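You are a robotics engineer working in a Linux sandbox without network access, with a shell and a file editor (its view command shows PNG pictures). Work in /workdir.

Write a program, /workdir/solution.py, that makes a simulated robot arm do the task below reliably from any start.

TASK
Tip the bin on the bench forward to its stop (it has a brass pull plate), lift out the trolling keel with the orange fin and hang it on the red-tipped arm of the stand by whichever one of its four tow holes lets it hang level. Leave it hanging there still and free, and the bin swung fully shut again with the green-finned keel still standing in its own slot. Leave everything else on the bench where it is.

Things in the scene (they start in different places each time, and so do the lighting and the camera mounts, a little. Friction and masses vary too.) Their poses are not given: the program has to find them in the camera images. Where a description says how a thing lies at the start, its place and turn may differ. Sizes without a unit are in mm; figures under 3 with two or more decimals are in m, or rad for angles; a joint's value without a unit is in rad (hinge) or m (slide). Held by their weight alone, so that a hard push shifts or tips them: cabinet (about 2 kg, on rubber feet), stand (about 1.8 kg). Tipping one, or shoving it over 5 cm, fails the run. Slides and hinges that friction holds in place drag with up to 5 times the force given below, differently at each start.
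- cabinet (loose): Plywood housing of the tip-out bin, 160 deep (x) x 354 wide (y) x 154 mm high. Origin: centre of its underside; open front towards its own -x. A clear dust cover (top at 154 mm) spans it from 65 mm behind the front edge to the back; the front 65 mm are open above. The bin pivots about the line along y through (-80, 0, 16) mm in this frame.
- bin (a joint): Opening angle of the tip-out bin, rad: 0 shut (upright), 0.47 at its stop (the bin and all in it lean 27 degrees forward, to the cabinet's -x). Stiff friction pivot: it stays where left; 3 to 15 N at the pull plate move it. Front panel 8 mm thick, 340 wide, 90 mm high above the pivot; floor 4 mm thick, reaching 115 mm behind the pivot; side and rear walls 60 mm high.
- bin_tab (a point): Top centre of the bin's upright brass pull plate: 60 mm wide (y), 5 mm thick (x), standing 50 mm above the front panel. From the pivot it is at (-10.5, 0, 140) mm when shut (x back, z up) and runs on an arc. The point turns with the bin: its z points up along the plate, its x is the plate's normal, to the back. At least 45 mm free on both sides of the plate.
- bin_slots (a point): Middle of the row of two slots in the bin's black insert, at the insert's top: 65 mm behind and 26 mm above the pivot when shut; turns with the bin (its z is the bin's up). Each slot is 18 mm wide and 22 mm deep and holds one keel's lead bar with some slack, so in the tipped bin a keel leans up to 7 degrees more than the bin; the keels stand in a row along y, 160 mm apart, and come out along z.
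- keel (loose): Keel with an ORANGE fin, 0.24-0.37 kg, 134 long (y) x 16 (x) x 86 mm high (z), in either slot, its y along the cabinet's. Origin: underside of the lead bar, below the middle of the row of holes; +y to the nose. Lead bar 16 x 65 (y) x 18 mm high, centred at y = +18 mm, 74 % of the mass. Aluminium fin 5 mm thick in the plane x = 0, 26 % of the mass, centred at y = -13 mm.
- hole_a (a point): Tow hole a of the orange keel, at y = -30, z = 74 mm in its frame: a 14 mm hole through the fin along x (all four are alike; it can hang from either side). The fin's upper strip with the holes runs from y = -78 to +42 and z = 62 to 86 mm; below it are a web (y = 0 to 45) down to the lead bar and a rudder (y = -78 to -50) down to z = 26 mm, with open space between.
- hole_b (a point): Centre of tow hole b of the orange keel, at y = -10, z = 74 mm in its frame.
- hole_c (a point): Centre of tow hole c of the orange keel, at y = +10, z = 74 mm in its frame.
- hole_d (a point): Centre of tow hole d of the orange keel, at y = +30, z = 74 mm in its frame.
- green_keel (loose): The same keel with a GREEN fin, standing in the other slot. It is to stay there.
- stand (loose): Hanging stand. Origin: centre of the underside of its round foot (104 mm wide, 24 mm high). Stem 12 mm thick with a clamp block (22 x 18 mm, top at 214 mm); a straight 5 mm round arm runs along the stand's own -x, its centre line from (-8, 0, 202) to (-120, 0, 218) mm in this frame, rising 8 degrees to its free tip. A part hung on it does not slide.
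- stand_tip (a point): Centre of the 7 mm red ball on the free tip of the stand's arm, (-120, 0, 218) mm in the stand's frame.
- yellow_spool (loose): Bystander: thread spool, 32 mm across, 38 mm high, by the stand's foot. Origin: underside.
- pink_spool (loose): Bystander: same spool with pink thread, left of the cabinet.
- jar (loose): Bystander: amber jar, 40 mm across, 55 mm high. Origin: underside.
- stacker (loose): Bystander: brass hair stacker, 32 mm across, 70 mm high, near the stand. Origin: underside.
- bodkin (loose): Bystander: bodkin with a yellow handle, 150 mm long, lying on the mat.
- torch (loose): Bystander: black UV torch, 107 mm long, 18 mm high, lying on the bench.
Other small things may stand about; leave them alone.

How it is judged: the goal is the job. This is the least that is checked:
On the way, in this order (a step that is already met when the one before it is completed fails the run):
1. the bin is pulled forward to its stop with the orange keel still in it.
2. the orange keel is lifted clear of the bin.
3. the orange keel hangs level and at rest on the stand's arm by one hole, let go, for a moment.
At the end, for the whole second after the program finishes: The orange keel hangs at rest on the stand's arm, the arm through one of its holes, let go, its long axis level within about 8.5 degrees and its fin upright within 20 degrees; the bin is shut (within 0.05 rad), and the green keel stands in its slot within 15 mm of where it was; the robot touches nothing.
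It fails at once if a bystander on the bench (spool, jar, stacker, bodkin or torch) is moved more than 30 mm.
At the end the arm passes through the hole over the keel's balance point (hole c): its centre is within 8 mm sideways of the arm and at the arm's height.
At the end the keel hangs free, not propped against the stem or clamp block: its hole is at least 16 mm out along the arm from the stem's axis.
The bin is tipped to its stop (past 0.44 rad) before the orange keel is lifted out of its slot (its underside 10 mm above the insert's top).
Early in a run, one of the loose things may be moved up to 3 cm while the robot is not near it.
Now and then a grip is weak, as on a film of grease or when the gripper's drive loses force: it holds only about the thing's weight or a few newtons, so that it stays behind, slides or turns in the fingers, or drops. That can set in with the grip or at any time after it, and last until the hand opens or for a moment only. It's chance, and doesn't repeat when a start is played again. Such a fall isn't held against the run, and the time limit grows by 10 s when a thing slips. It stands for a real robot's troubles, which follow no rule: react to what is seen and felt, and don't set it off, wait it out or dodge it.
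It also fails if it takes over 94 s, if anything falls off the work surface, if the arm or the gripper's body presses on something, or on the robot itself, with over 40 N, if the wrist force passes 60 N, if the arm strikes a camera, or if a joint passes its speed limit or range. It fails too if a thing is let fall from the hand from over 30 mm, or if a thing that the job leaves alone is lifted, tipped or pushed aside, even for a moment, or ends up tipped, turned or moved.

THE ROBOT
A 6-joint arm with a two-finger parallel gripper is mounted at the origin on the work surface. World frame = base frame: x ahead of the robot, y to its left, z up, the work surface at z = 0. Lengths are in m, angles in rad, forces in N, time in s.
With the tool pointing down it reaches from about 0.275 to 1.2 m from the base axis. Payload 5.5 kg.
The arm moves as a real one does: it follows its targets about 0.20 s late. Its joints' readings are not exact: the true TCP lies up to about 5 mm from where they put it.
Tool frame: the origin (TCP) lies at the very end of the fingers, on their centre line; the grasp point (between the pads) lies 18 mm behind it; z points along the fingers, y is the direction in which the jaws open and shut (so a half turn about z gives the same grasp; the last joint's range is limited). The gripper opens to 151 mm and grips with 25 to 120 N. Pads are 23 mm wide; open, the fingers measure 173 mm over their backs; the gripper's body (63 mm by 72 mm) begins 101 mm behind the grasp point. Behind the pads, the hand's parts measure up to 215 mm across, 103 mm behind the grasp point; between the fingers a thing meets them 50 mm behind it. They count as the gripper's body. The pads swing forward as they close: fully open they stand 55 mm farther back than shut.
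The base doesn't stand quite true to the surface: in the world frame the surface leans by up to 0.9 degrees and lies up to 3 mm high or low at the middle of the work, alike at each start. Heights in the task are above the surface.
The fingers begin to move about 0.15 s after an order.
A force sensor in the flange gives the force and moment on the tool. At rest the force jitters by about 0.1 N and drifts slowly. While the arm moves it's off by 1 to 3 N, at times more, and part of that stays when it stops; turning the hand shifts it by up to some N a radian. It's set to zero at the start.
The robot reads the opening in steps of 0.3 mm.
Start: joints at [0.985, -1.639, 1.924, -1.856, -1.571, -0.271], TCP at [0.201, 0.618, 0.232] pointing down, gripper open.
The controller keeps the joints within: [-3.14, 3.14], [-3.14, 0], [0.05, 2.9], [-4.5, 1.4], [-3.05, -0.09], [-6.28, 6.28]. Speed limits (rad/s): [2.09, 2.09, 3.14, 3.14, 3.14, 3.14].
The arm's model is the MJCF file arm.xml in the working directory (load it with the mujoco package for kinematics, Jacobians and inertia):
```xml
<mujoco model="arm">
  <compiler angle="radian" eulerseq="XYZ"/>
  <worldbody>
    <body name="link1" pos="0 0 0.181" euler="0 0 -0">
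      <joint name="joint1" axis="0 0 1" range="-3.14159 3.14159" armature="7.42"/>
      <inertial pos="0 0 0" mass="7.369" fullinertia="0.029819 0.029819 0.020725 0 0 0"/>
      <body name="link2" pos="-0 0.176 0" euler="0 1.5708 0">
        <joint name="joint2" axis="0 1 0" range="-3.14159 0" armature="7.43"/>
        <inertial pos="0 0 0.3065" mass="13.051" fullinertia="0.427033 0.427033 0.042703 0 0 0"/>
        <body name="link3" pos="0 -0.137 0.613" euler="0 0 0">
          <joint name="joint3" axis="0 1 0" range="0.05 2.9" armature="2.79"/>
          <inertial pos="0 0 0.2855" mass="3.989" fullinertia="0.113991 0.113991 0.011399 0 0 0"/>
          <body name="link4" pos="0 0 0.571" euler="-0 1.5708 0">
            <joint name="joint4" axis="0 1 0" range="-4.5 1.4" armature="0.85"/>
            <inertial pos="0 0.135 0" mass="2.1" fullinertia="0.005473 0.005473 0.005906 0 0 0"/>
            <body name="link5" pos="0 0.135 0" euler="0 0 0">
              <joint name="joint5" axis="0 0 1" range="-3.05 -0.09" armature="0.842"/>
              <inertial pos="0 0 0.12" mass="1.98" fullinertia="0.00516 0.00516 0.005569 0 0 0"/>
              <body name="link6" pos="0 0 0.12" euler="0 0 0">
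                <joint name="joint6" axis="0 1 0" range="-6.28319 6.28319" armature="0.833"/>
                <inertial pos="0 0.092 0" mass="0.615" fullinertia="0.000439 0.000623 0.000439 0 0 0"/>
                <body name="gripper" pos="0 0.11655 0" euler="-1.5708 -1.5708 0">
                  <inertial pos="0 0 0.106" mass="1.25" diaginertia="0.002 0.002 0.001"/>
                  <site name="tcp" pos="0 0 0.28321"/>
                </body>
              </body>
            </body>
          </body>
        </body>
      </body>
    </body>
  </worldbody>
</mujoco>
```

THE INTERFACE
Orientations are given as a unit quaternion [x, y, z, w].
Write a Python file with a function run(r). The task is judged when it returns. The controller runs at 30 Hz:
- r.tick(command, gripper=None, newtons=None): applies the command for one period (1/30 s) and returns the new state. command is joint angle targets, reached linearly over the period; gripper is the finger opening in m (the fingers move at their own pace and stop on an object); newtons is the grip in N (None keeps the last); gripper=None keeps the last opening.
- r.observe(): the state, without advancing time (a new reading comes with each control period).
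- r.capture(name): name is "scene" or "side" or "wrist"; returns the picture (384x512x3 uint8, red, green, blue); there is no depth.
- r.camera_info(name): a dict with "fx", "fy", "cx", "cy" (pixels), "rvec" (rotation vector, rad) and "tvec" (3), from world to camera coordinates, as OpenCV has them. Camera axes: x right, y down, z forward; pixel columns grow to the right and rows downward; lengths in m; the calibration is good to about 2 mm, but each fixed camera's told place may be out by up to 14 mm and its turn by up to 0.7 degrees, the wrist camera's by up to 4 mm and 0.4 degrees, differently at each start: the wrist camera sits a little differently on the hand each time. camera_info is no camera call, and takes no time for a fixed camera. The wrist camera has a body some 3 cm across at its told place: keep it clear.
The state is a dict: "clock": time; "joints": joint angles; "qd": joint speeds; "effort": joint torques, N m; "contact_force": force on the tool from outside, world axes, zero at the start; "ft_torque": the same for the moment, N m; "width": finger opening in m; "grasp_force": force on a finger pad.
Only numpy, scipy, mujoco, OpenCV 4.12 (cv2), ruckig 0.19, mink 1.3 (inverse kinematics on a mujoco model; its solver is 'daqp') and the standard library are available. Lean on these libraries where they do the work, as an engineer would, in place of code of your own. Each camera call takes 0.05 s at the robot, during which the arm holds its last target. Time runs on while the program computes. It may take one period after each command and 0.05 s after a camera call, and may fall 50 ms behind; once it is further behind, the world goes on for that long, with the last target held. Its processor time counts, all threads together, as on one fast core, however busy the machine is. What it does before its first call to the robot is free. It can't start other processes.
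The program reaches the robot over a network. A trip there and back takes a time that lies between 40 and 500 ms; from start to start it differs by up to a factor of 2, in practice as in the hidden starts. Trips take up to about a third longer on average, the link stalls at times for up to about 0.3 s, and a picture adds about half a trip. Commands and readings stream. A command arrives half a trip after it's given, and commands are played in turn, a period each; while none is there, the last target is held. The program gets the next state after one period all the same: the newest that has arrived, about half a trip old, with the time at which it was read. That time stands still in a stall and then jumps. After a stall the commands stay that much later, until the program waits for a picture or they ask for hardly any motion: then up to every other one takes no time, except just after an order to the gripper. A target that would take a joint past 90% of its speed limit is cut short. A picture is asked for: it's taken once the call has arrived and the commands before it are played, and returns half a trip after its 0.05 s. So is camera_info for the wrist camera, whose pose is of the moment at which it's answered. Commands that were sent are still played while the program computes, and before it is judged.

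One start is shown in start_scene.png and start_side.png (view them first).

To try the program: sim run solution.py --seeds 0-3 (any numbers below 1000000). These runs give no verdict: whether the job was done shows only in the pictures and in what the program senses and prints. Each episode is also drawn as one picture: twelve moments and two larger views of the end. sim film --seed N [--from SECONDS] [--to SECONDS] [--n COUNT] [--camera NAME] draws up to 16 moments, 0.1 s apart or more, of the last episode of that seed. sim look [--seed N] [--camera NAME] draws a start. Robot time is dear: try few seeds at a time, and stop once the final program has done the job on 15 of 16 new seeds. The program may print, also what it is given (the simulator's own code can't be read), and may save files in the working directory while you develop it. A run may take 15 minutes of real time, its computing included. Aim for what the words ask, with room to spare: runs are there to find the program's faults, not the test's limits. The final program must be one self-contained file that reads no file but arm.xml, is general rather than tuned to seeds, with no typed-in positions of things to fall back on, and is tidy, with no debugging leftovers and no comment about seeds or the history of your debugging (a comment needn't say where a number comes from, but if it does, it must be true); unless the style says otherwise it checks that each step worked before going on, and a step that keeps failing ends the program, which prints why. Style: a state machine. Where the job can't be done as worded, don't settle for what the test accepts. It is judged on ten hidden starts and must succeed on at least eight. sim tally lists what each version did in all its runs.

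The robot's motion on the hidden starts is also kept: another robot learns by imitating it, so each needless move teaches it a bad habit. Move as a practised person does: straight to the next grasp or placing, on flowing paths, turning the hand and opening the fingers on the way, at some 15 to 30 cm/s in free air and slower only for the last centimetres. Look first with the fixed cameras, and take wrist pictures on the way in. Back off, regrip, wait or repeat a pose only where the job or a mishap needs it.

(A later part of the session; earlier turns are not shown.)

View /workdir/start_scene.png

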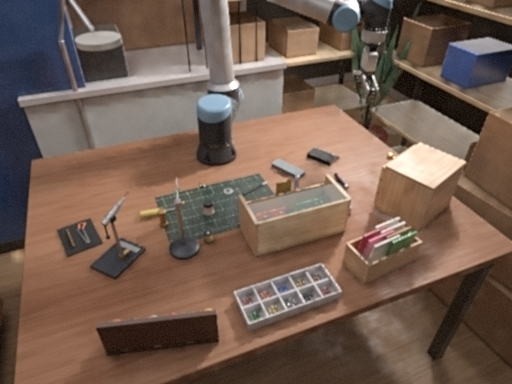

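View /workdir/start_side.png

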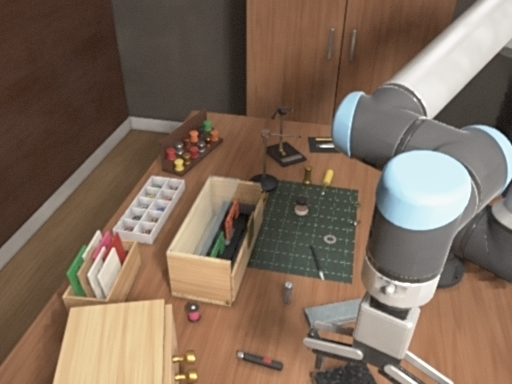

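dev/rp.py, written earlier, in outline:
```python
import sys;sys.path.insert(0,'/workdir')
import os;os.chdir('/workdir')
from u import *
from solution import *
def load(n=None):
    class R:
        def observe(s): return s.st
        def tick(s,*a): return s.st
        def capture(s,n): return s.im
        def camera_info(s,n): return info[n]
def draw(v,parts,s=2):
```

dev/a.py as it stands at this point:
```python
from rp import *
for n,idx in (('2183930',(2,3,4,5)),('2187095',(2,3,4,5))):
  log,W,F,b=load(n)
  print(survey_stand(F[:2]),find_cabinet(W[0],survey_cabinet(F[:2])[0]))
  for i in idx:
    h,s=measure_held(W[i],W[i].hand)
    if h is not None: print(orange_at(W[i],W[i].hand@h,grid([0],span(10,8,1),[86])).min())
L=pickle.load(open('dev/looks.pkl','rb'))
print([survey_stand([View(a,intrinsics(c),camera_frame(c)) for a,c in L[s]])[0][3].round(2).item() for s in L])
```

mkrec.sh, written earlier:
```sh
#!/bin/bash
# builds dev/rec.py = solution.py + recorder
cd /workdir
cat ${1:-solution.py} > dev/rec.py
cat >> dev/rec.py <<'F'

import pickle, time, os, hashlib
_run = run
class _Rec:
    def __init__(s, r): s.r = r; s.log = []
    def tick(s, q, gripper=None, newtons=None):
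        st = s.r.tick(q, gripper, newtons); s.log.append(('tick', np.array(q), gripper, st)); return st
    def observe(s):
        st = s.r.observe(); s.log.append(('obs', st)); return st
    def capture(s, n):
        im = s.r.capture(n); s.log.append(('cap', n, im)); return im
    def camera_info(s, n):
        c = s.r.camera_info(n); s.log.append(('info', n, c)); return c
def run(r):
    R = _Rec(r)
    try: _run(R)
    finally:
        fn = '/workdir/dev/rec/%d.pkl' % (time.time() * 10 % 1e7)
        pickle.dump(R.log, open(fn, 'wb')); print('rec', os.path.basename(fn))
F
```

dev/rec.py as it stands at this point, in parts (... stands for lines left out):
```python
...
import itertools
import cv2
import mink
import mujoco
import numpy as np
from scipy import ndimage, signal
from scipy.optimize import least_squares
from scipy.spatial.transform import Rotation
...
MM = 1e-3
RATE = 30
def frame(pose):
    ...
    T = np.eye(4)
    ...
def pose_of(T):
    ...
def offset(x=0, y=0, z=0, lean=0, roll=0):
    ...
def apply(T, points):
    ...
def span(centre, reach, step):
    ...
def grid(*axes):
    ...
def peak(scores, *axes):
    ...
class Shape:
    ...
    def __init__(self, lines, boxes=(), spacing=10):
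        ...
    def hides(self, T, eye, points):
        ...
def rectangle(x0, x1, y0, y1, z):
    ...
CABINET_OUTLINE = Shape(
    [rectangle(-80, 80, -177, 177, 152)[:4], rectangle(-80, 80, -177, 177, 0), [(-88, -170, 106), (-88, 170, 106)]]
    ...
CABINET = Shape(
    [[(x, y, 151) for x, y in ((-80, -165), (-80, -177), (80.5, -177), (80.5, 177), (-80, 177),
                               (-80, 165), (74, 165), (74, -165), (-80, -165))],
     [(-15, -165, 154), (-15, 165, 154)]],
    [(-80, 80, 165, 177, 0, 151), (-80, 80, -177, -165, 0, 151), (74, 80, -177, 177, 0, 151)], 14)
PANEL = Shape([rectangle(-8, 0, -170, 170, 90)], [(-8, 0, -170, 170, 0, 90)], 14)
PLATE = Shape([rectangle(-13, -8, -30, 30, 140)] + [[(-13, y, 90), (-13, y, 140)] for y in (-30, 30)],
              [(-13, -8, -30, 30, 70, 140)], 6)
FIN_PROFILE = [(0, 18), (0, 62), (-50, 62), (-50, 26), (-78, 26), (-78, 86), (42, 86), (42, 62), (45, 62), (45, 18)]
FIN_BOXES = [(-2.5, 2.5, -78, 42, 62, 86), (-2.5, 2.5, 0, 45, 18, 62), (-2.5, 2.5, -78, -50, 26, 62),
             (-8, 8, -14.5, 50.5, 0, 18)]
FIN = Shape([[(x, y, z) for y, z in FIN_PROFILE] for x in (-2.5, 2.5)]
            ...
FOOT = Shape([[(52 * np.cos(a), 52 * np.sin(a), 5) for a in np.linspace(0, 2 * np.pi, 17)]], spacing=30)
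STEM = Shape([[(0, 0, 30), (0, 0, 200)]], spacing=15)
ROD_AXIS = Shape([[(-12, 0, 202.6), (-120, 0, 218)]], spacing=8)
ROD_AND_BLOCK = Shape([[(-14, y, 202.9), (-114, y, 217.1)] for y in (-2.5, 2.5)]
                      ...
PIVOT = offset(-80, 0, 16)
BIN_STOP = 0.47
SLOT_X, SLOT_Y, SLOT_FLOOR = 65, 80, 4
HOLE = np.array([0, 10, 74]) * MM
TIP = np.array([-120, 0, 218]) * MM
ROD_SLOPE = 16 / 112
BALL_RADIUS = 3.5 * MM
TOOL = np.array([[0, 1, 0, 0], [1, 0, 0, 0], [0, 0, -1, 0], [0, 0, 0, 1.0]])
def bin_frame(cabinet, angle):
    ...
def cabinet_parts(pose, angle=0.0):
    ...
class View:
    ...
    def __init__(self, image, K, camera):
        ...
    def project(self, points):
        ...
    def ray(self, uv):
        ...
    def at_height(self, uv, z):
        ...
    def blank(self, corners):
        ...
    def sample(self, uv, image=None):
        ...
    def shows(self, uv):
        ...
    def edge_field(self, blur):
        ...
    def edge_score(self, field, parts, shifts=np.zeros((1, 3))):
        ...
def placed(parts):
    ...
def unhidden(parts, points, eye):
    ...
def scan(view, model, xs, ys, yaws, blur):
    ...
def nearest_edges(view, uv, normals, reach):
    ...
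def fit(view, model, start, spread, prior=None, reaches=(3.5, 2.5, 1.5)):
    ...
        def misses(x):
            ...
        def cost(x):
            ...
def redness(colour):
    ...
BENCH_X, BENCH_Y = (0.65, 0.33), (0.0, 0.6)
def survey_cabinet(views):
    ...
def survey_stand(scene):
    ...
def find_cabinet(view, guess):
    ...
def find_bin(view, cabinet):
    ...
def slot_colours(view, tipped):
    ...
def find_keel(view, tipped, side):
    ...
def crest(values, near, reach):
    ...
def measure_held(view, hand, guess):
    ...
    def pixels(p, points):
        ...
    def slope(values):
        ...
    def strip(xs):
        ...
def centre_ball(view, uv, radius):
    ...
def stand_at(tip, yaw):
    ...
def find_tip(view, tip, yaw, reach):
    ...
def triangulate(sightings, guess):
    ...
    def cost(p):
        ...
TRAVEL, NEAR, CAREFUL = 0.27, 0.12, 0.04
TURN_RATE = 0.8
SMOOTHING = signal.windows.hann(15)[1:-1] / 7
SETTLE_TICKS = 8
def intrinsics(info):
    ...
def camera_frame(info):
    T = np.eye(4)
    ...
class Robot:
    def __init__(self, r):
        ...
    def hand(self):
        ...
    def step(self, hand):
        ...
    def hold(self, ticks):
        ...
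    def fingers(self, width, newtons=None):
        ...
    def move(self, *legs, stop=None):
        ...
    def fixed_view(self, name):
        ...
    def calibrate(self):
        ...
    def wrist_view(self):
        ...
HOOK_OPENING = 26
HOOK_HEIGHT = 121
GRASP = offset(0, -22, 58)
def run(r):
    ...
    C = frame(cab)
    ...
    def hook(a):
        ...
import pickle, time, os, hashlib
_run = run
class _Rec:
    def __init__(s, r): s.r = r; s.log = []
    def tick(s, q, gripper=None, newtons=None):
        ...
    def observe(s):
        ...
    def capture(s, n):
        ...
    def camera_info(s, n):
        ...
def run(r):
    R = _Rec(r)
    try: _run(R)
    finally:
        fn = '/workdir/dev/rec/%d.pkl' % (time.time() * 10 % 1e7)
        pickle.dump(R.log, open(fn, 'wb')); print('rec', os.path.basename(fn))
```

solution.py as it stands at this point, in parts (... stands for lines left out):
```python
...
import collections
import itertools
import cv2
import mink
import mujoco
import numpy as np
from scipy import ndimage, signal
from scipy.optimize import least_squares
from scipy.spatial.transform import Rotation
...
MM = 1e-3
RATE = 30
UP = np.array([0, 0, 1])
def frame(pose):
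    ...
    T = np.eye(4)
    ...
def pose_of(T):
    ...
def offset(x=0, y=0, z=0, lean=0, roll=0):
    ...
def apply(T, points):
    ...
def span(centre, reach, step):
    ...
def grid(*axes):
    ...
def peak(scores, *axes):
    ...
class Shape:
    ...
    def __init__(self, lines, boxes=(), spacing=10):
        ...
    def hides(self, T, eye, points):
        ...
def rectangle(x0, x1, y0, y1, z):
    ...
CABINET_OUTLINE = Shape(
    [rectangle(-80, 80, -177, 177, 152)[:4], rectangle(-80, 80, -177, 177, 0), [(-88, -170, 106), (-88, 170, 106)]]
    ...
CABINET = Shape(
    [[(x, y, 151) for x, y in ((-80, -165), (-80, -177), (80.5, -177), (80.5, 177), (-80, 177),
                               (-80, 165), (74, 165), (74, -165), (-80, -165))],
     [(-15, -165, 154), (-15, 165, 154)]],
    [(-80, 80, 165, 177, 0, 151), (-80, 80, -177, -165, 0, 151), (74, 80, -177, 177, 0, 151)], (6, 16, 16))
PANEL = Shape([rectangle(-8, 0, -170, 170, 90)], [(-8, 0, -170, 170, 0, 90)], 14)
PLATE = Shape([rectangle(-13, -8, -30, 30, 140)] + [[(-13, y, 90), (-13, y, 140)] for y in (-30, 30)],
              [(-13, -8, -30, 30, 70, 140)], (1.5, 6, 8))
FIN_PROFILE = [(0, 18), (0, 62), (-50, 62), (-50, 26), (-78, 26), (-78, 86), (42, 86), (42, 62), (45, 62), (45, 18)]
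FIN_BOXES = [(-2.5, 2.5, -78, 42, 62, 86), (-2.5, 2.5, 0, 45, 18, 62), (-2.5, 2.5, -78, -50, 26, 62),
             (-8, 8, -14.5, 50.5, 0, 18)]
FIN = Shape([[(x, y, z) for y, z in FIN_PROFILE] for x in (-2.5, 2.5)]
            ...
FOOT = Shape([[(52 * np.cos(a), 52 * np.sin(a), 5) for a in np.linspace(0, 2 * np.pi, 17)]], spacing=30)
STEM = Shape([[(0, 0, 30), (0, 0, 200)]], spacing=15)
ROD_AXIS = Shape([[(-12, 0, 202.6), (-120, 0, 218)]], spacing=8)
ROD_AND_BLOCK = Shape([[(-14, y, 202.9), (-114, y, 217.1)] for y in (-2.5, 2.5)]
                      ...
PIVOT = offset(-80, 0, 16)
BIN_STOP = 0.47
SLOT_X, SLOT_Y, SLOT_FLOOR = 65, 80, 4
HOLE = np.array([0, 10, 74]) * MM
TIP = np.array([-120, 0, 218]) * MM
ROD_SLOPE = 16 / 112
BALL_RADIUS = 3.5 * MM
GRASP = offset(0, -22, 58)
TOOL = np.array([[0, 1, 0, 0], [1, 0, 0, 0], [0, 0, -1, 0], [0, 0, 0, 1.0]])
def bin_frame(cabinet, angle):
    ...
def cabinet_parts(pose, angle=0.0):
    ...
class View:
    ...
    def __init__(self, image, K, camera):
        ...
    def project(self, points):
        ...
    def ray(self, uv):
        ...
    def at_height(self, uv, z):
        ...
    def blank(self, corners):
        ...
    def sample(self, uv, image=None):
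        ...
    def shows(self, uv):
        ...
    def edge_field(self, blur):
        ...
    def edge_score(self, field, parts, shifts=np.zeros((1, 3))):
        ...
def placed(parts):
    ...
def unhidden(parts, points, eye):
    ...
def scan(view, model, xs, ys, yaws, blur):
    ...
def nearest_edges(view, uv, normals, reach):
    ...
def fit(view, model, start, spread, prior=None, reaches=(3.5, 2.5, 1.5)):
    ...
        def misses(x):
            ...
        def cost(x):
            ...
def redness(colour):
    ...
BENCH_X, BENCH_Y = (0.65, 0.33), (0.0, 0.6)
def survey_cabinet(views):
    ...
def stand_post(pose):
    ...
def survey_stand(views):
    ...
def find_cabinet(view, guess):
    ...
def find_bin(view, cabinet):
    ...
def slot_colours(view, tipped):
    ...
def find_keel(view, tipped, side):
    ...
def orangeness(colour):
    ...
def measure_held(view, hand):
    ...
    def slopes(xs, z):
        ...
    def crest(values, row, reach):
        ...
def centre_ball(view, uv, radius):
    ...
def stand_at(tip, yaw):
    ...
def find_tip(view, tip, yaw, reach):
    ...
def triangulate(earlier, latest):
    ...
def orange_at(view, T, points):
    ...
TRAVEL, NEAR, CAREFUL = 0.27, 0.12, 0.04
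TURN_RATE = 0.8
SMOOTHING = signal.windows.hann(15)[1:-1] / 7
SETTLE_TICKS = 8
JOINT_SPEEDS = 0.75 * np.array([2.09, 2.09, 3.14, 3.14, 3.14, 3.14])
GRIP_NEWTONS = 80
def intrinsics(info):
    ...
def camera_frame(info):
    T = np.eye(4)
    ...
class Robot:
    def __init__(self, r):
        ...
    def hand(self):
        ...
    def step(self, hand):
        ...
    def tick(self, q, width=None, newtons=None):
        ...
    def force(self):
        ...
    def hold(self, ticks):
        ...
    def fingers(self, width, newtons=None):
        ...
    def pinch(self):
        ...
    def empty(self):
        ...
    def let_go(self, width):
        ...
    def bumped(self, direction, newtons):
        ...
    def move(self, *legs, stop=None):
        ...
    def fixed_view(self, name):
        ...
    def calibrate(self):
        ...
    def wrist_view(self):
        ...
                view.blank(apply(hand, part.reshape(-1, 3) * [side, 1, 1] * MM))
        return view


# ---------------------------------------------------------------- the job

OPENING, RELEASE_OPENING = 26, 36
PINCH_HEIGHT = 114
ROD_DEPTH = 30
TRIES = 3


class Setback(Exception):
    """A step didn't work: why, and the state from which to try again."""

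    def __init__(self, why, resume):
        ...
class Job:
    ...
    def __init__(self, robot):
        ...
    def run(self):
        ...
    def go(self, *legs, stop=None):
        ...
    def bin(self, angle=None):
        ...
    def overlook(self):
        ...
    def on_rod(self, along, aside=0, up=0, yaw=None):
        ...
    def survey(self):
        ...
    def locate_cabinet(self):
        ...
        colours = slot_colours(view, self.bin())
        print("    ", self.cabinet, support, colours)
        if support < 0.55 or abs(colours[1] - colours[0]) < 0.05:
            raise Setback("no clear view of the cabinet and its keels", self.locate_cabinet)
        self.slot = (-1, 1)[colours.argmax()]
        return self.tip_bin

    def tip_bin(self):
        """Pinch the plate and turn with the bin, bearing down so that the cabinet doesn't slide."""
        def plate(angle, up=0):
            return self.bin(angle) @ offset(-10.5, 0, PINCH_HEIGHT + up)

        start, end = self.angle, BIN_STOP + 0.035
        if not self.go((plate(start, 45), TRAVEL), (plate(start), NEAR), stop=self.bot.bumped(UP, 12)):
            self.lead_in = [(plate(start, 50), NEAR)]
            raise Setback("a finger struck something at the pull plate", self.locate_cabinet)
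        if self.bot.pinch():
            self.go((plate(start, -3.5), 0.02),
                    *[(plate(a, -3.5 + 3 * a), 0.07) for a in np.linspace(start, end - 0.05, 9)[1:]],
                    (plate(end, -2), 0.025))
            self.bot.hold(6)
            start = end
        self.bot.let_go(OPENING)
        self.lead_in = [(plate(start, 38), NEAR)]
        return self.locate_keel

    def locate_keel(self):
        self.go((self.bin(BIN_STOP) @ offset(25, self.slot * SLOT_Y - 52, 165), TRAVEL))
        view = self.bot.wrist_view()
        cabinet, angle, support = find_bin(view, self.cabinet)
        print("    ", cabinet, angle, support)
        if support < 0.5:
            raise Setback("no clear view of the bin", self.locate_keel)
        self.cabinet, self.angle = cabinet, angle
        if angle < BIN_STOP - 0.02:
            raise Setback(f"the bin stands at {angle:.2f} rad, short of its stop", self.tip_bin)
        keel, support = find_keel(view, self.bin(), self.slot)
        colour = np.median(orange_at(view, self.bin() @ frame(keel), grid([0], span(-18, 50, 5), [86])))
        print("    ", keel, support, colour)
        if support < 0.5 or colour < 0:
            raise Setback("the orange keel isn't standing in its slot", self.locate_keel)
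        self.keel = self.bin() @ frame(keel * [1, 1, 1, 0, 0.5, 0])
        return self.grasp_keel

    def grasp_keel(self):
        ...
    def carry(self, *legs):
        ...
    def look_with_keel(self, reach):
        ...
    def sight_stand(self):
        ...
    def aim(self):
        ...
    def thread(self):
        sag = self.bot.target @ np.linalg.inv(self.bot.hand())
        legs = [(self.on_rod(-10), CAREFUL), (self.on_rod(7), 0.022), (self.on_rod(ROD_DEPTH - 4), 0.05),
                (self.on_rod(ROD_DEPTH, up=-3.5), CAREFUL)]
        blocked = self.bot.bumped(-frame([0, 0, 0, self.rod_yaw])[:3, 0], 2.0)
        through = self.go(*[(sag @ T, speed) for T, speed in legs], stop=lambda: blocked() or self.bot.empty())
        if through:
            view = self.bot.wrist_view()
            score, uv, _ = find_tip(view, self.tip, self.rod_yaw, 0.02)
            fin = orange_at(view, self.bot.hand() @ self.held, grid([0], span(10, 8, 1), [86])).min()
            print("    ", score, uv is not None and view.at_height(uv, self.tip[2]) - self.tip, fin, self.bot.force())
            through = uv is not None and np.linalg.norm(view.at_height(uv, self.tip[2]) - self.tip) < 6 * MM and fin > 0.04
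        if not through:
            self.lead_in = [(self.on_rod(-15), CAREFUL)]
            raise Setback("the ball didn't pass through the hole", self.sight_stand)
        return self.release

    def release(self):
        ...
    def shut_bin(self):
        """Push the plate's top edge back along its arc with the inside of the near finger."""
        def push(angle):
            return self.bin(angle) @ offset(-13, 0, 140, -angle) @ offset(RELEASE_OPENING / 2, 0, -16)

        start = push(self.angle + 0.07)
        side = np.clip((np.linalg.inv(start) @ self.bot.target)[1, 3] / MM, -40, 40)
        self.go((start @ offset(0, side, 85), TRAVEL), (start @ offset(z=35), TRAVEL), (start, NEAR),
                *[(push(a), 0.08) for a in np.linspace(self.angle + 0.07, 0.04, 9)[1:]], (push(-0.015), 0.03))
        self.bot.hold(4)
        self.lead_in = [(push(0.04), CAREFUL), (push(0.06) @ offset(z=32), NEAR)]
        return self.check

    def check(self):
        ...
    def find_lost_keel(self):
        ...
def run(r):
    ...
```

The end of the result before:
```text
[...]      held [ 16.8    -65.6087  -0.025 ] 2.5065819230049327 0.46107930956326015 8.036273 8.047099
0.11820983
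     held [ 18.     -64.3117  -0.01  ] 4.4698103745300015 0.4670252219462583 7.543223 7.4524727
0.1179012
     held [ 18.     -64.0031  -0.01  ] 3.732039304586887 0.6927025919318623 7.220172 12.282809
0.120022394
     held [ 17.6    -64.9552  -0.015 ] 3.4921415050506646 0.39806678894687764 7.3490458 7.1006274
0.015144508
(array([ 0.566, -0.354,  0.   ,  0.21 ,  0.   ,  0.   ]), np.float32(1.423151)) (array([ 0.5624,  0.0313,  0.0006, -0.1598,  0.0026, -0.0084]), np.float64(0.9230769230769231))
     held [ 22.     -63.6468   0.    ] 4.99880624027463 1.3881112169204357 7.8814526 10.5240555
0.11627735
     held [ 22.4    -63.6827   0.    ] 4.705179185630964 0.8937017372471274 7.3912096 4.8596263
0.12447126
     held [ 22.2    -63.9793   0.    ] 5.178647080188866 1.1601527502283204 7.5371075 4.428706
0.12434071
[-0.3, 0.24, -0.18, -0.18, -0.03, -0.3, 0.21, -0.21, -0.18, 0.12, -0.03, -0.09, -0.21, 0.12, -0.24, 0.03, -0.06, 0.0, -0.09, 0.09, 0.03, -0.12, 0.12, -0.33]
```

```bash
cd /workdir; python - <<'E'
s=open('solution.py').read()
def rep(a,b,c=1):
    global s
    assert a in s,a
    s=s.replace(a,b)
rep("[86])).min()\n","[86]))\n            fin = fin.min() / np.median(fin)\n")
rep("fin > 0.04","fin > 0.5")
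rep("""        through = self.go(*[(sag @ T, speed) for T, speed in legs], stop=lambda: blocked() or self.bot.empty())
""","""        seat = legs[-1][0][:3, 3]

        def hindered():
            return self.bot.empty() or (blocked() and np.linalg.norm(self.bot.target[:3, 3] - seat) > 7 * MM)

        through = self.go(*[(sag @ T, speed) for T, speed in legs], stop=hindered)
""")
open('solution.py','w').write(s)
E
dev/mkrec.sh; sim run dev/rec.py --seeds 2-5
```

```text
seed 2: stopped at 7.24 s: the force at the wrist passed 60 N (7.24 s, 0.28 s of it while the program computed)
  peaks (forces smoothed over 0.04 s; joint_speed as a share of its limit): {'wrist_N': 60.3, 'joint_speed': 0.33}
  printed:
    0.0 survey
         [ 0.575  0.045  0.    -0.15   0.     0.   ] 1.0990477 [ 0.566 -0.354  0.     0.21   0.     0.   ] 1.423151 [0.0001 0.0804 0.2239]
    0.9 locate_cabinet
         [ 0.5626  0.0314  0.0006 -0.1598  0.0037 -0.0083] 0.9145299145299145 [ 0.2285 -0.174 ]
    4.1 tip_bin
    rec 2191535.pkl
seed 3: stopped at 6.82 s: the force at the wrist passed 60 N (6.82 s, 0.24 s of it while the program computed)
  peaks (forces smoothed over 0.04 s; joint_speed as a share of its limit): {'wrist_N': 60.43, 'joint_speed': 0.26}
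  printed:
    0.0 survey
         [0.635 0.165 0.    0.075 0.    0.   ] 1.0372007 [ 0.638 -0.192  0.    -0.18   0.     0.   ] 1.3580245 [0.0007 0.0803 0.2239]
    0.9 locate_cabinet
         [ 0.6238  0.1658  0.0011  0.0668 -0.0024 -0.004 ] 0.9285714285714286 [ 0.2738 -0.198 ]
    3.9 tip_bin
    rec 2191528.pkl
seed 4: stopped at 6.70 s: the force at the wrist passed 60 N (6.7 s, 0.18 s of it while the program computed)
  peaks (forces smoothed over 0.04 s; joint_speed as a share of its limit): {'wrist_N': 60.01, 'joint_speed': 0.26}
  printed:
    0.0 survey
         [0.65  0.135 0.    0.075 0.    0.   ] 0.8633174 [ 0.62  -0.318  0.    -0.18   0.     0.   ] 1.382912 [0.0004 0.0803 0.2239]
    0.8 locate_cabinet
         [ 0.6626  0.1191 -0.0027  0.0718  0.0042 -0.0124] 0.8484848484848485 [ 0.2741 -0.1757]
    3.9 tip_bin
    rec 2191539.pkl
seed 5: stopped at 6.27 s: the force at the wrist passed 60 N (6.27 s, 0.23 s of it while the program computed)
  peaks (forces smoothed over 0.04 s; joint_speed as a share of its limit): {'wrist_N': 60.04, 'joint_speed': 0.28}
  printed:
    0.0 survey
         [0.56 0.21 0.   0.15 0.   0.  ] 1.075556 [ 0.572 -0.246  0.     0.     0.     0.   ] 1.2012452 [-0.0001  0.0803  0.2239]
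    0.8 locate_cabinet
         [ 0.5591  0.2193 -0.0019  0.1767  0.0106 -0.0123] 0.8863636363636364 [ 0.3059 -0.1745]
    3.6 tip_bin
    rec 2191528.pkl
seed 2 drawn, picture: /workdir/pics/film_9_2.png
seed 3 drawn, picture: /workdir/pics/film_9_3.png
seed 4 drawn, picture: /workdir/pics/film_9_4.png
seed 5 drawn, picture: /workdir/pics/film_9_5.png
4 run
```

```bash
cd /workdir; sed -i 's|(time.time() \* 10 % 1e7)|(time.time() * 1000 % 1e9)|' dev/mkrec.sh; cat > dev/a.py <<'E'
from rp import *
for n in ('2191535','2191539'):
  log,W,F,b=load(n);trace(log,b,4.9,8,2);print()
E
python dev/a.py
```

```text
4.93 [472.9  47.  144.4] [467.5  48.8 189. ] [-0.3 -0.  -0.8] [ 0.01 -0.06  0.01] 25.9 0.0
5.00 [472.9  47.  137.9] [469.9  48.1 177.2] [-0.4 -0.3 -3. ] [-0.01 -0.05  0.02] 25.9 0.0
5.06 [472.9  46.9 133.4] [471.2  47.6 168. ] [-0.  -0.2 -1. ] [ 0.01 -0.03 -0.01] 25.9 0.0
5.13 [472.9  46.9 131.1] [472.1  47.3 157.6] [-0.2 -0.8 -0.7] [ 0.01 -0.02 -0.02] 25.9 0.0
5.20 [472.9  46.9 130.3] [472.6  47.1 149.5] [ 0.4  0.2 -1.6] [ 0.01 -0.02  0.01] 25.9 0.0
5.27 [472.9  46.9 130.2] [472.8  47.  142.8] [ 0.8  0.1 -0.3] [ 0.01 -0.02  0.01] 25.9 0.0
5.33 [472.9  46.9 130.2] [472.7  47.  137.6] [ 0.1  0.2 -1.2] [ 0.01 -0.    0.01] 25.9 0.0
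5.40 [472.9  46.9 130.2] [472.7  47.  134.2] [-0.3  0.9 -0.3] [ 0.01 -0.   -0.  ] 25.9 0.0
5.46 [472.9  46.9 130.2] [472.8  46.9 132.5] [ 0.   0.1 -0.4] [ 0.01 -0.   -0.01] 25.9 0.0
5.53 [472.9  46.9 130.2] [472.8  46.9 131.3] [-0.4  0.3  0.1] [0.01 0.   0.01] 25.4 0.0
5.60 [472.9  46.9 130.2] [472.8  46.9 130.7] [0.  0.5 0.1] [-0.    0.    0.01] 15.6 0.0
5.67 [472.9  46.9 130.2] [472.9  46.9 130.5] [-11.7   1.5  12. ] [0.76 4.82 0.04] 5.2 6.6
5.73 [472.9  46.9 130.2] [472.7  46.9 130.7] [-15.1   2.8  20.3] [0.96 5.81 0.04] 2.2 64.0
5.80 [472.9  46.9 130.2] [472.7  46.9 130.7] [-15.3   2.6  21.2] [1.   5.93 0.06] 2.2 64.1
5.87 [472.9  46.9 130.1] [472.7  46.9 130.7] [-15.8   2.8  21.5] [1.01 6.08 0.03] 2.2 64.1
5.93 [472.9  46.9 129.8] [472.7  46.9 130.7] [-16.    2.9  21.8] [1.02 6.16 0.04] 2.2 64.2
6.00 [472.9  46.9 129.2] [472.7  46.9 130.7] [-15.9   2.9  21.7] [1.03 6.18 0.04] 2.2 64.2
6.06 [472.3  47.  128.2] [472.7  46.9 130.7] [-16.5   2.5  22.9] [1.06 6.37 0.05] 2.2 64.3
6.13 [470.8  47.2 127.3] [472.7  46.9 130.7] [-18.9   3.5  26.8] [1.25 7.27 0.04] 2.2 64.8
6.20 [468.1  47.6 126.4] [472.8  46.9 130.6] [-23.2   4.7  35.3] [1.67 9.11 0.02] 2.2 65.8
6.27 [464.2  48.3 125.6] [472.8  46.9 130.4] [-27.8   6.   46.5] [ 2.4  10.95  0.02] 2.2 67.2
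6.33 [459.8  49.  124.8] [472.8  46.9 130.3] [-27.1   7.2  52.4] [ 2.71 10.77  0.02] 2.2 68.3
6.40 [455.4  49.7 123.8] [472.4  46.9 130.1] [-10.1   5.4  43. ] [2.24 4.53 0.1 ] 2.5 70.4
6.47 [450.9  50.4 122.6] [471.5  47.1 130. ] [ 1.2  5.8 38.8] [2.03 0.95 0.16] 2.5 75.1
6.53 [446.5  51.1 121.3] [468.7  47.5 129.6] [ 0.2  5.5 43.1] [2.36 1.56 0.22] 2.5 77.9
6.59 [442.2  51.8 119.7] [465.6  48.  129.2] [-3.9  6.2 44.8] [2.48 1.91 0.3 ] 2.5 78.9
6.67 [437.9  52.4 118. ] [461.   48.7 128.4] [-7.6  6.5 45.7] [2.62 2.19 0.38] 2.5 79.6
6.73 [433.7  53.1 116.1] [456.6  49.4 127.5] [-7.6  8.5 46.9] [2.71 2.43 0.48] 2.5 79.8
6.80 [430.   53.7 114.2] [452.1  50.2 126.4] [-9.6  9.6 47.9] [2.83 2.62 0.58] 2.5 79.9
6.87 [426.8  54.2 112.6] [447.7  50.8 125. ] [-13.    9.5  49.6] [2.89 2.75 0.69] 2.5 79.9
6.93 [424.5  54.5 111.2] [443.2  51.6 123.5] [-15.5   9.9  49.5] [2.93 2.82 0.83] 2.5 79.8
7.00 [422.9  54.8 110.3] [438.9  52.2 121.9] [-17.8  10.3  48.7] [2.98 3.13 0.93] 2.5 79.5
7.06 [421.8  55.  109.6] [435.3  52.8 120.3] [-20.8  11.1  48.9] [2.96 3.23 1.  ] 2.5 79.2
7.13 [421.1  55.1 109.2] [431.4  53.4 118.5] [-23.6  11.6  50.7] [3.05 3.64 1.09] 2.5 79.1

4.92 [571.7 114.2 129.1] [564.8 114.7 176.5] [2.1 0.2 0.1] [-0.   -0.15 -0.  ] 25.9 0.0
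4.98 [571.7 114.2 127.4] [568.  114.6 166.1] [ 1.  -0.5 -0.2] [ 0.01 -0.12 -0.  ] 25.9 0.0
5.05 [571.7 114.2 127. ] [569.7 114.5 156.8] [ 1.9  0.3 -1.1] [-0.01 -0.09  0.02] 25.9 0.0
5.12 [571.7 114.2 127. ] [570.7 114.4 148.5] [ 1.6 -1.1 -1.1] [-0.01 -0.04 -0.01] 25.9 0.0
5.18 [571.7 114.2 127. ] [571.2 114.3 141.3] [ 1.5 -0.7 -0.8] [ 0.01 -0.04  0.02] 25.9 0.0
5.25 [571.7 114.2 127. ] [571.3 114.3 135.7] [ 1.9 -0.9 -1.1] [-0.01 -0.02  0.01] 25.9 0.0
5.32 [571.7 114.2 127. ] [571.4 114.2 131.8] [ 1.3 -0.8  0. ] [-0.   -0.02 -0.  ] 25.9 0.0
5.38 [571.7 114.2 127. ] [571.5 114.2 129.5] [ 0.7 -0.6 -0.4] [ 0.   -0.01  0.01] 25.9 0.0
5.45 [571.7 114.2 127. ] [571.6 114.2 128.2] [ 0.9 -0.5 -0.7] [ 0.   -0.03  0.  ] 22.1 0.0
5.52 [571.7 114.2 127. ] [571.6 114.2 127.6] [ 1.5 -0.5 -0.2] [-0.01 -0.03  0.02] 11.7 0.0
5.58 [571.7 114.2 127. ] [572.3 114.2 127.7] [-2.8  1.2 13.4] [ 0.42  1.69 -0.04] 2.5 54.4
5.65 [571.7 114.2 127. ] [572.3 114.2 127.8] [-0.1  0.5 10.1] [ 0.4   0.78 -0.04] 2.5 65.7
5.72 [571.7 114.2 126.9] [572.3 114.2 127.8] [-1.2  0.3 11.5] [ 0.36  1.09 -0.03] 2.5 65.9
5.78 [571.7 114.2 126.8] [572.4 114.2 127.8] [-1.5  0.5 11.8] [ 0.36  1.21 -0.04] 2.5 65.9
5.85 [571.7 114.2 126.3] [572.3 114.2 127.8] [-1.9  0.7 12.2] [ 0.37  1.27 -0.06] 2.5 66.0
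5.92 [571.5 114.1 125.5] [572.3 114.2 127.8] [-1.8  0.3 11.9] [ 0.37  1.31 -0.06] 2.5 66.0
5.98 [570.5 114.  124.5] [572.4 114.2 127.8] [-2.3  0.5 13.1] [ 0.35  1.48 -0.06] 2.5 66.1
6.05 [568.4 113.9 123.5] [572.4 114.2 127.7] [-4.3  0.6 16.6] [ 0.4   2.25 -0.07] 2.5 66.5
6.12 [565.  113.6 122.7] [572.5 114.2 127.7] [-5.4  1.1 21.2] [ 0.58  2.62 -0.06] 2.5 67.2
6.18 [560.8 113.3 121.9] [572.6 114.2 127.6] [-10.5   2.   32.8] [ 0.91  4.75 -0.09] 2.5 68.6
6.25 [556.2 113.  121. ] [572.5 114.2 127.4] [-9.2  3.4 39.1] [ 1.45  4.39 -0.07] 2.5 70.2
6.31 [551.7 112.6 120. ] [572.3 114.1 127.3] [ 3.4  5.  33. ] [ 2.19  0.3  -0.01] 2.5 72.3
6.38 [547.2 112.3 118.7] [570.6 114.  126.9] [-1.   6.2 43.3] [2.59 2.32 0.04] 2.5 75.7
6.45 [542.8 112.  117.2] [567.9 113.7 126.5] [-4.9  7.1 47.5] [2.9  3.01 0.13] 2.5 77.7
6.52 [538.5 111.6 115.6] [564.3 113.5 125.9] [-7.7  8.7 51.6] [3.15 3.52 0.28] 2.5 79.0
6.58 [534.2 111.3 113.8] [560.2 113.2 125.2] [-11.7   9.1  53.5] [3.38 3.88 0.43] 2.5 79.7
```

```bash
cd /workdir; cat > dev/a.py <<'E'
from rp import *
log,W,F,b=load('2188299');trace(log,b,5.7,7.3,1)
log,W,F,b=load('2187095');print();trace(log,b,23.3,26.3,3)
E
python dev/a.py
```

```text
5.72 [466.1  47.5 137.1] [466.2  47.5 137.2] [0.1 0.2 0.5] [ 0.01 -0.02 -0.01] 25.9 0.0
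5.76 [466.   47.5 137.1] [466.2  47.5 137.2] [0.1 0.4 0.5] [ 0.01 -0.04  0.  ] 25.9 0.0
5.79 [465.8  47.5 137.1] [466.1  47.5 137.1] [-0.   0.3  0.1] [ 0.01 -0.03  0.01] 25.9 0.0
5.83 [465.4  47.6 137. ] [466.2  47.5 137.2] [0.2 0.1 0.5] [ 0.01 -0.02 -0.  ] 25.9 0.0
5.85 [464.8  47.7 136.9] [466.1  47.5 137.1] [-0.1 -0.1  0.3] [-0.01 -0.03 -0.01] 25.9 0.0
5.89 [463.8  47.9 136.8] [466.1  47.5 137.1] [-0.1  0.2  0.7] [-0.   -0.02 -0.  ] 25.9 0.0
5.92 [462.5  48.1 136.6] [466.1  47.5 137.1] [-0.   0.2  0.4] [ 0.   -0.03 -0.  ] 25.9 0.0
5.95 [460.9  48.3 136.4] [466.2  47.5 137.2] [-0.2  0.3  0.3] [-0.01 -0.05  0.01] 25.9 0.0
5.99 [459.   48.6 136.1] [466.1  47.5 137.1] [0.2 0.2 0.6] [ 0.01 -0.06  0.02] 25.9 0.0
6.03 [456.9  48.9 135.8] [465.9  47.5 137.1] [0.5 0.3 0.6] [-0.01 -0.07 -0.  ] 25.9 0.0
6.05 [454.7  49.3 135.4] [465.8  47.5 137.1] [-0.2  0.3  0.8] [-0.   -0.09 -0.01] 25.9 0.0
6.09 [452.5  49.6 135. ] [465.3  47.6 137.1] [0.2 0.3 0.3] [-0.02 -0.11  0.  ] 25.9 0.0
6.12 [450.3  50.  134.5] [464.8  47.6 137. ] [0.6 0.  0.1] [-0.01 -0.1   0.  ] 25.9 0.0
6.16 [448.1  50.3 134. ] [463.8  47.8 136.9] [1.1 0.4 0.2] [-0.01 -0.11 -0.  ] 25.9 0.0
6.19 [446.   50.7 133.5] [462.7  48.  136.7] [0.7 0.1 0.4] [-0.01 -0.1  -0.01] 25.9 0.0
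6.22 [444.2  51.  133. ] [461.3  48.2 136.5] [ 9.3 -1.  -1.8] [-0.44 -3.42  0.04] 25.9 4.7
6.26 [442.6  51.2 132.6] [460.3  48.3 136.5] [10.8 -2.7 -6.8] [-0.51 -3.43  0.02] 25.9 4.5
6.28 [441.3  51.4 132.3] [459.1  48.5 136.3] [ 8.4 -1.5 -2.2] [-0.39 -3.03  0.02] 25.9 4.2
6.32 [440.4  51.6 132. ] [457.5  48.8 136.2] [12.  -1.6 -2.4] [-0.56 -4.22  0.03] 25.9 5.6
6.36 [439.7  51.7 131.8] [455.3  49.1 136. ] [10.8 -0.7  1.1] [-0.55 -4.17  0.01] 25.9 5.7
6.39 [439.3  51.7 131.7] [453.7  49.3 135.9] [11.8 -1.2  1.5] [-0.57 -4.38  0.02] 25.9 6.0
6.42 [439.1  51.8 131.6] [452.   49.6 135.7] [12.  -1.8  4.7] [-0.61 -4.4   0.02] 25.9 6.0
6.46 [439.1  51.8 131.6] [450.3  49.8 135.5] [11.8 -0.9  6.9] [-0.54 -4.42  0.03] 25.9 6.1
6.49 [439.   51.8 131.6] [448.7  50.1 135.3] [11.5 -1.   8.5] [-0.48 -4.34  0.05] 25.9 6.0
6.53 [439.   51.8 131.6] [447.2  50.3 135. ] [11.5 -1.7  9. ] [-0.43 -4.28  0.04] 25.9 5.9
6.56 [439.   51.8 131.6] [446.   50.5 134.8] [11.5 -1.1 10.2] [-0.38 -4.24  0.04] 25.9 5.9
6.58 [439.   51.8 131.6] [445.1  50.6 134.7] [11.  -1.  10.9] [-0.33 -4.21  0.05] 25.9 5.8
6.62 [439.   51.8 131.6] [444.   50.8 134.5] [ 9.9 -1.1 13.2] [-0.32 -4.2   0.05] 25.9 5.8
6.66 [439.   51.8 131.6] [443.3  50.9 134.3] [ 9.8 -0.9 13.4] [-0.28 -4.18  0.06] 25.9 5.8
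6.69 [439.   51.8 131.6] [442.8  51.  134.2] [10.5 -0.6 11.6] [-0.31 -4.18  0.05] 25.9 5.7
6.72 [439.   51.8 131.6] [442.4  51.1 134.1] [10.8 -0.1 11.7] [-0.36 -4.19  0.05] 25.9 5.8
6.75 [439.   51.8 131.6] [442.1  51.1 134. ] [11.1 -0.4 12. ] [-0.36 -4.21  0.05] 25.9 5.8
6.79 [439.   51.8 131.6] [441.9  51.1 133.9] [11.1 -0.3 11.9] [-0.32 -4.2   0.05] 25.9 5.8
cap wrist
7.06 [439.   51.8 131.6] [441.5  51.2 133.9] [11.1 -0.3 13.5] [-0.24 -4.25  0.08] 25.9 5.8
7.09 [438.9  51.8 131.6] [441.5  51.2 133.9] [10.8 -0.3 13.3] [-0.24 -4.26  0.06] 25.9 5.8
7.12 [438.8  51.8 131.5] [441.5  51.2 133.9] [11.  -0.3 13.6] [-0.27 -4.27  0.06] 25.9 5.7
7.16 [438.4  51.9 131.4] [441.4  51.2 133.9] [10.4 -0.6 12.1] [-0.29 -4.11  0.04] 25.9 5.6
7.18 [437.7  52.  131.1] [441.4  51.2 133.8] [10.6 -0.6 12.4] [-0.33 -4.2   0.06] 25.9 5.7
7.22 [436.8  52.1 130.8] [441.4  51.2 133.8] [10.9 -0.5 12.2] [-0.34 -4.24  0.06] 25.9 5.8
7.26 [435.6  52.3 130.3] [441.4  51.2 133.8] [10.8 -0.7 12.4] [-0.31 -4.24  0.05] 25.9 5.7
7.28 [434.1  52.6 129.7] [441.3  51.2 133.8] [10.5 -0.7 12.5] [-0.31 -4.24  0.06] 25.9 5.7

23.35 [411.6  57.2 137.3] [409.4  28.  187. ] [0.7 0.9 1.6] [ 0.16  0.   -0.01] 25.9 0.0
23.45 [413.  57. 127.] [410.1  42.1 169.8] [0.6 0.9 1.4] [ 0.2  -0.01 -0.01] 25.9 0.0
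23.54 [416.5  56.4 122. ] [410.8  50.2 154.9] [ 0.4  1.5 -0.1] [ 0.17 -0.03 -0.01] 25.9 0.0
23.64 [421.9  55.5 122.5] [411.7  54.5 141.1] [ 0.1  0.4 -0.2] [ 0.1 -0.  -0. ] 25.9 0.0
23.75 [427.9  54.5 125.5] [413.6  56.  130.2] [ 0.9  1.1 -0. ] [ 0.04  0.04 -0.02] 25.9 0.0
23.84 [434.2  53.5 128.6] [416.5  56.1 125.3] [-3.  -0.   3.6] [ 0.16  1.33 -0.01] 25.9 1.8
23.94 [440.5  52.5 131.3] [420.6  55.6 124.2] [-14.6   0.8  13.3] [ 0.69  5.61 -0.02] 25.9 7.1
24.04 [447.   51.5 133.6] [426.5  54.7 125.8] [-11.7   0.9  10.6] [ 0.55  4.49 -0.02] 25.9 5.8
24.15 [453.6  50.4 135.7] [433.2  53.6 128.5] [-9.2  1.5  9.1] [ 0.45  3.74 -0.  ] 25.9 4.8
24.24 [460.3  49.3 137.4] [439.1  52.7 130.8] [-8.3  0.9  8.5] [ 0.33  3.26 -0.01] 25.9 4.2
24.35 [466.7  48.3 138.7] [446.1  51.6 133.3] [-8.2  0.   8. ] [ 0.24  2.91 -0.01] 25.9 3.7
24.44 [471.5  47.5 139.6] [452.   50.6 135.2] [-6.6  0.2  6.3] [ 0.16  2.56 -0.  ] 25.9 3.3
24.55 [474.5  47.  140. ] [458.3  49.5 136.9] [-5.6 -0.2  6.9] [0.05 2.37 0.  ] 25.9 3.0
24.65 [476.6  46.6 140.2] [464.1  48.6 138.2] [-4.7 -0.7  5.1] [-0.04  2.09  0.02] 25.9 2.7
24.75 [478.3  46.4 140.4] [469.   47.8 139.1] [-5.1 -0.2  3.7] [-0.1   1.86  0.02] 25.9 2.4
24.84 [479.4  46.2 140.5] [472.3  47.2 139.6] [-4.9  0.2  3.7] [-0.15  1.78  0.02] 25.9 2.3
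24.95 [479.7  46.1 140.6] [475.2  46.8 140. ] [-4.   0.2  3.2] [-0.23  1.75  0.01] 25.9 2.2
25.05 [479.7  46.1 140.6] [477.1  46.4 140.3] [-4.7 -0.6  2.9] [-0.28  1.72  0.02] 25.9 2.2
25.15 [479.7  46.1 140.6] [478.1  46.3 140.3] [-14.6   1.2  12.2] [0.27 5.83 0.02] 25.9 7.4
25.24 [479.7  46.1 140.6] [478.4  46.2 140.4] [-12.8   1.   10.7] [0.37 5.26 0.01] 25.9 6.7
25.35 [479.7  46.1 140.6] [478.7  46.2 140.3] [-14.7   1.1  11. ] [0.4  5.69 0.01] 25.9 7.2
25.45 [479.7  46.1 140.6] [478.8  46.2 140.3] [-14.5   1.3  11. ] [0.41 5.69 0.01] 25.9 7.2
25.54 [479.7  46.1 140.6] [478.8  46.2 140.4] [-14.6   1.2  11.4] [0.4  5.7  0.01] 25.9 7.2
25.65 [479.4  46.2 140.9] [478.9  46.2 140.4] [-14.7   1.3  11.1] [0.41 5.68 0.02] 25.9 7.2
25.74 [478.3  46.4 142.2] [478.9  46.2 140.4] [-14.4   1.2  11.4] [0.39 5.68 0.01] 25.9 7.2
25.85 [476.5  46.7 146.2] [478.8  46.2 140.4] [-11.2   0.5   6.3] [0.14 4.34 0.03] 25.9 5.5
25.95 [474.9  47.  154.1] [478.4  46.3 140.7] [-2.4  0.3 -2.9] [0.   0.86 0.02] 25.9 1.2
26.04 [473.2  47.2 165.8] [477.9  46.5 142.6] [-0.1  0.3 -0.5] [-0.01 -0.05 -0.01] 25.9 0.0
26.15 [468.1  47.  181.8] [476.4  46.7 147.3] [-0.2  0.2 -1.4] [ 0.02 -0.03 -0.01] 25.9 0.0
26.25 [458.2  46.3 202.3] [474.9  47.  155. ] [-0.5 -0.3 -0.9] [ 0.03 -0.06 -0.01] 25.9 0.0
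```

```bash
cd /workdir; cat > dev/ed.py <<'E'
s=open('/workdir/solution.py').read()
def rep(a,b):
    global s
    assert a in s,a
    s=s.replace(a,b)
def between(a,b,new):
    global s
    i=s.index(a);j=s.index(b,i) if b else len(s);s=s[:i]+new+s[j:]
def save(): open('/workdir/solution.py','w').write(s)
E
cd dev; python - <<'E'
from ed import *
between("    def tip_bin(self):","    def locate_keel(",'''    def tip_bin(self):
        """Draw the plate's top edge along its arc with the inside of the far finger.

        The finger leans over the plate and slides down it as it pulls. That presses the cabinet
        on to the bench in proportion to the pull, so that a stiff pivot doesn't drag it along.
        """
        def hook(angle, depth):
            ahead = np.interp(angle, [0, BIN_STOP], [0.17, 0])
            return self.bin(angle) @ offset(-8, 0, 140, ahead) @ offset(-OPENING / 2, 0, -depth)

        start, end = self.angle, BIN_STOP + 0.035
        angles = np.linspace(min(start + 0.05, end - 0.05), end - 0.04, 9)
        entry = hook(start - 0.06, -22)
        struck = self.bot.bumped(UP, 42)
        self.go((entry, TRAVEL), (hook(start - 0.05, 4), NEAR), (hook(angles[0], 19), 0.05),
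                *[(hook(a, depth), 0.08) for a, depth in zip(angles[1:], np.linspace(20, 25, 8))],
                (hook(end, 25), 0.03), stop=struck)
        self.bot.hold(4)
        self.lead_in = [(self.bot.target @ offset(8, 0, 2), CAREFUL), (self.bot.target @ offset(9, 0, 38), NEAR)]
        return self.locate_keel

''')
rep("PINCH_HEIGHT = 114\n","")
rep("push(-0.015)","push(-0.008)")
save()
E
cd ..; dev/mkrec.sh; sim run dev/rec.py --seeds 2;  cat > dev/a.py <<'E'
from rp import *
log,W,F,b=load(-1);trace(log,b,4.7,8,3)
E
python dev/a.py
```

```text
seed 2: ran (25.3 s, 0.33 s of it while the program computed)
  peaks (forces smoothed over 0.04 s; joint_speed as a share of its limit): {'wrist_N': 19.97, 'joint_speed': 0.53}
  printed:
    0.0 survey
         [ 0.575  0.045  0.    -0.15   0.     0.   ] 1.0990477 [ 0.566 -0.354  0.     0.21   0.     0.   ] 1.423151 [0.0001 0.0804 0.2239]
    0.9 locate_cabinet
         [ 0.5625  0.0314  0.0006 -0.16    0.0028 -0.0084] 0.9316239316239316 [ 0.2264 -0.1786]
    4.0 tip_bin
    6.4 locate_keel
         [ 0.5597  0.0314  0.     -0.162  -0.0044 -0.012 ] 0.4725554815000578 0.8181818181818182
         [ 0.0632 -0.0695  0.0047 -0.0031 -0.0401 -0.0062] 0.8636363636363636 0.11111111
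    8.3 grasp_keel
    9.9 sight_stand
         held [ 21.8    -58.7832  -0.005 ] 4.059673403620203 1.4527479426165542 7.326313 8.839728
         0.600448 [387.6835 141.2217] 0.186 63.28653783334602
    13.3 aim
         held [ 22.     -59.6346   0.    ] 4.763183579485158 0.8844480826682286 7.1310606 5.195012
         0.7955096 [288.9697 162.8717] 0.186 63.3297405176765
         [ 0.4448 -0.3879  0.2174] 2.9979398199745794e-06
    14.7 thread
         0.714404 [-0.0019 -0.0009  0.    ] 0.9430058 [-0.1753  1.0968  2.6735]
    17.4 release
         0.13167419
    18.0 shut_bin
    22.2 check
         [ 0.5601  0.0315  0.0008 -0.1596  0.0064 -0.0035] -0.0035093570458348163 0.853448275862069
    done: the keel hangs level and the bin is shut
    rec 219259351.pkl
seed 2 drawn, picture: /workdir/pics/film_10_2.png
1 run
4.74 [469.1  47.8 161.3] [458.9  51.  214.7] [ 0.9 -0.4  1.7] [0.04 0.13 0.01] 25.9 0.0
4.84 [468.6  47.8 152.1] [463.5  49.6 194.9] [ 0.6  2.2 -0.4] [0.03 0.24 0.01] 25.9 0.0
4.94 [466.7  48.  146.1] [466.6  48.6 177.1] [ 0.3 -0.1 -0.8] [ 0.06  0.3  -0.01] 25.9 0.0
5.04 [464.2  48.4 141.7] [468.   48.1 163.7] [-1.3  0.  -0.9] [0.06 0.31 0.01] 25.9 0.0
5.14 [461.1  48.9 137.6] [467.7  48.  154.1] [-0.2 -0.6 -0.1] [ 0.08  0.36 -0.01] 25.9 0.0
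5.24 [456.4  49.6 134. ] [466.2  48.1 147.4] [ 0.4  0.4 -0.3] [0.08 0.42 0.  ] 25.9 0.0
5.34 [450.   50.6 130.9] [463.8  48.5 142.3] [1.7 0.1 1.9] [-0.06 -0.54  0.01] 25.9 1.6
5.44 [442.8  51.8 127.8] [462.7  48.5 140.4] [12.2  0.6 18. ] [-0.14 -5.35  0.21] 25.9 7.2
5.53 [435.7  52.9 124.2] [458.8  48.9 137.8] [10.1 -0.6 17.1] [-0.55 -4.89  0.1 ] 25.9 7.0
5.64 [428.9  53.9 120.3] [452.   49.9 134.4] [ 9.7 -0.3 16.6] [-0.66 -4.45  0.05] 25.9 6.8
5.74 [422.3  54.9 115.9] [445.2  51.  131.2] [ 9.6 -1.5 17. ] [-0.61 -4.15  0.03] 25.9 6.5
5.84 [416.7  55.8 111.7] [438.3  52.1 127.8] [ 7.6 -0.8 17.2] [-0.57 -3.84  0.03] 25.9 6.3
5.94 [412.9  56.4 108.7] [431.4  53.2 123.9] [ 6.2 -1.4 16. ] [-0.54 -3.55  0.03] 25.9 6.1
6.04 [411.   56.7 107.2] [424.8  54.2 119.7] [ 5.2  0.3 16.2] [-0.52 -3.19  0.02] 25.9 5.9
6.14 [410.3  56.8 106.7] [419.2  55.1 115.7] [ 3.9 -0.7 14.8] [-0.5  -2.76 -0.01] 25.9 5.5
6.24 [410.3  56.8 106.6] [415.3  55.7 112.5] [ 3.3 -1.  14.2] [-0.46 -2.45 -0.03] 25.9 5.3
6.34 [410.3  56.8 106.6] [413.2  56.1 110.7] [ 3.6  0.  14.2] [-0.41 -2.38 -0.01] 25.9 5.2
6.43 [410.3  56.8 106.7] [412.3  56.2 109.9] [ 4.  -0.4 15.1] [-0.36 -2.58  0.02] 25.9 5.4
6.54 [410.8  56.7 107.2] [412.   56.2 109.6] [ 4.2 -0.5 15.3] [-0.36 -2.64  0.05] 25.9 5.5
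6.64 [412.4  56.5 108.8] [411.9  56.2 109.5] [ 3.8 -0.3 15.4] [-0.39 -2.66  0.04] 25.9 5.5
6.74 [413.6  56.3 112.6] [412.   56.3 109.6] [ 4.3 -0.4 14.6] [-0.39 -2.59  0.03] 25.9 5.4
6.84 [411.9  56.7 119.7] [412.6  56.2 110.1] [ 6.6 -1.2 10.7] [-0.57 -2.52 -0.09] 25.9 5.4
6.94 [407.5  57.2 129.3] [412.9  56.2 110.7] [ 4.3 -2.3 -0.5] [-0.57  0.31 -0.38] 25.9 1.9
7.04 [403.4  53.5 139.2] [412.6  56.5 113.6] [-0.1  0.5 -0.1] [ 0.26  1.51 -0.01] 25.9 0.0
7.14 [402.   39.7 147.4] [410.8  56.8 120.2] [1.7 0.4 1. ] [0.26 1.51 0.01] 25.9 0.0
7.24 [403.2  16.6 154. ] [407.6  55.9 128.9] [-0.2  0.5  1.1] [0.38 1.54 0.07] 25.9 0.0
7.34 [405.2  -9.4 160.1] [404.7  50.1 137.8] [-2.4  2.2  0.5] [0.49 1.58 0.13] 25.9 0.0
7.44 [407.2 -35.5 166.2] [403.6  36.3 145.7] [-0.9  0.6  1.2] [0.45 1.56 0.11] 25.9 0.0
7.53 [409.  -58.3 171.5] [404.1  17.8 151.9] [-0.   0.7  1.3] [0.36 1.51 0.04] 25.9 0.0
7.63 [410.1 -72.  174.7] [405.7  -5.9 158.3] [0.2 0.1 0.6] [0.25 1.46 0.03] 25.9 0.0
7.73 [410.4 -76.1 175.7] [407.6 -30.2 164.4] [-0.9 -0.4 -0.2] [ 0.13  1.43 -0.06] 25.9 0.0
7.84 [410.4 -76.3 175.8] [409.2 -52.8 170.1] [-1.9 -3.2 -0.2] [ 0.01  1.38 -0.11] 25.9 0.0
7.94 [410.4 -76.3 175.8] [409.9 -66.2 173.4] [-0.9 -1.2  0.9] [ 0.03  1.38 -0.11] 25.9 0.0
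```

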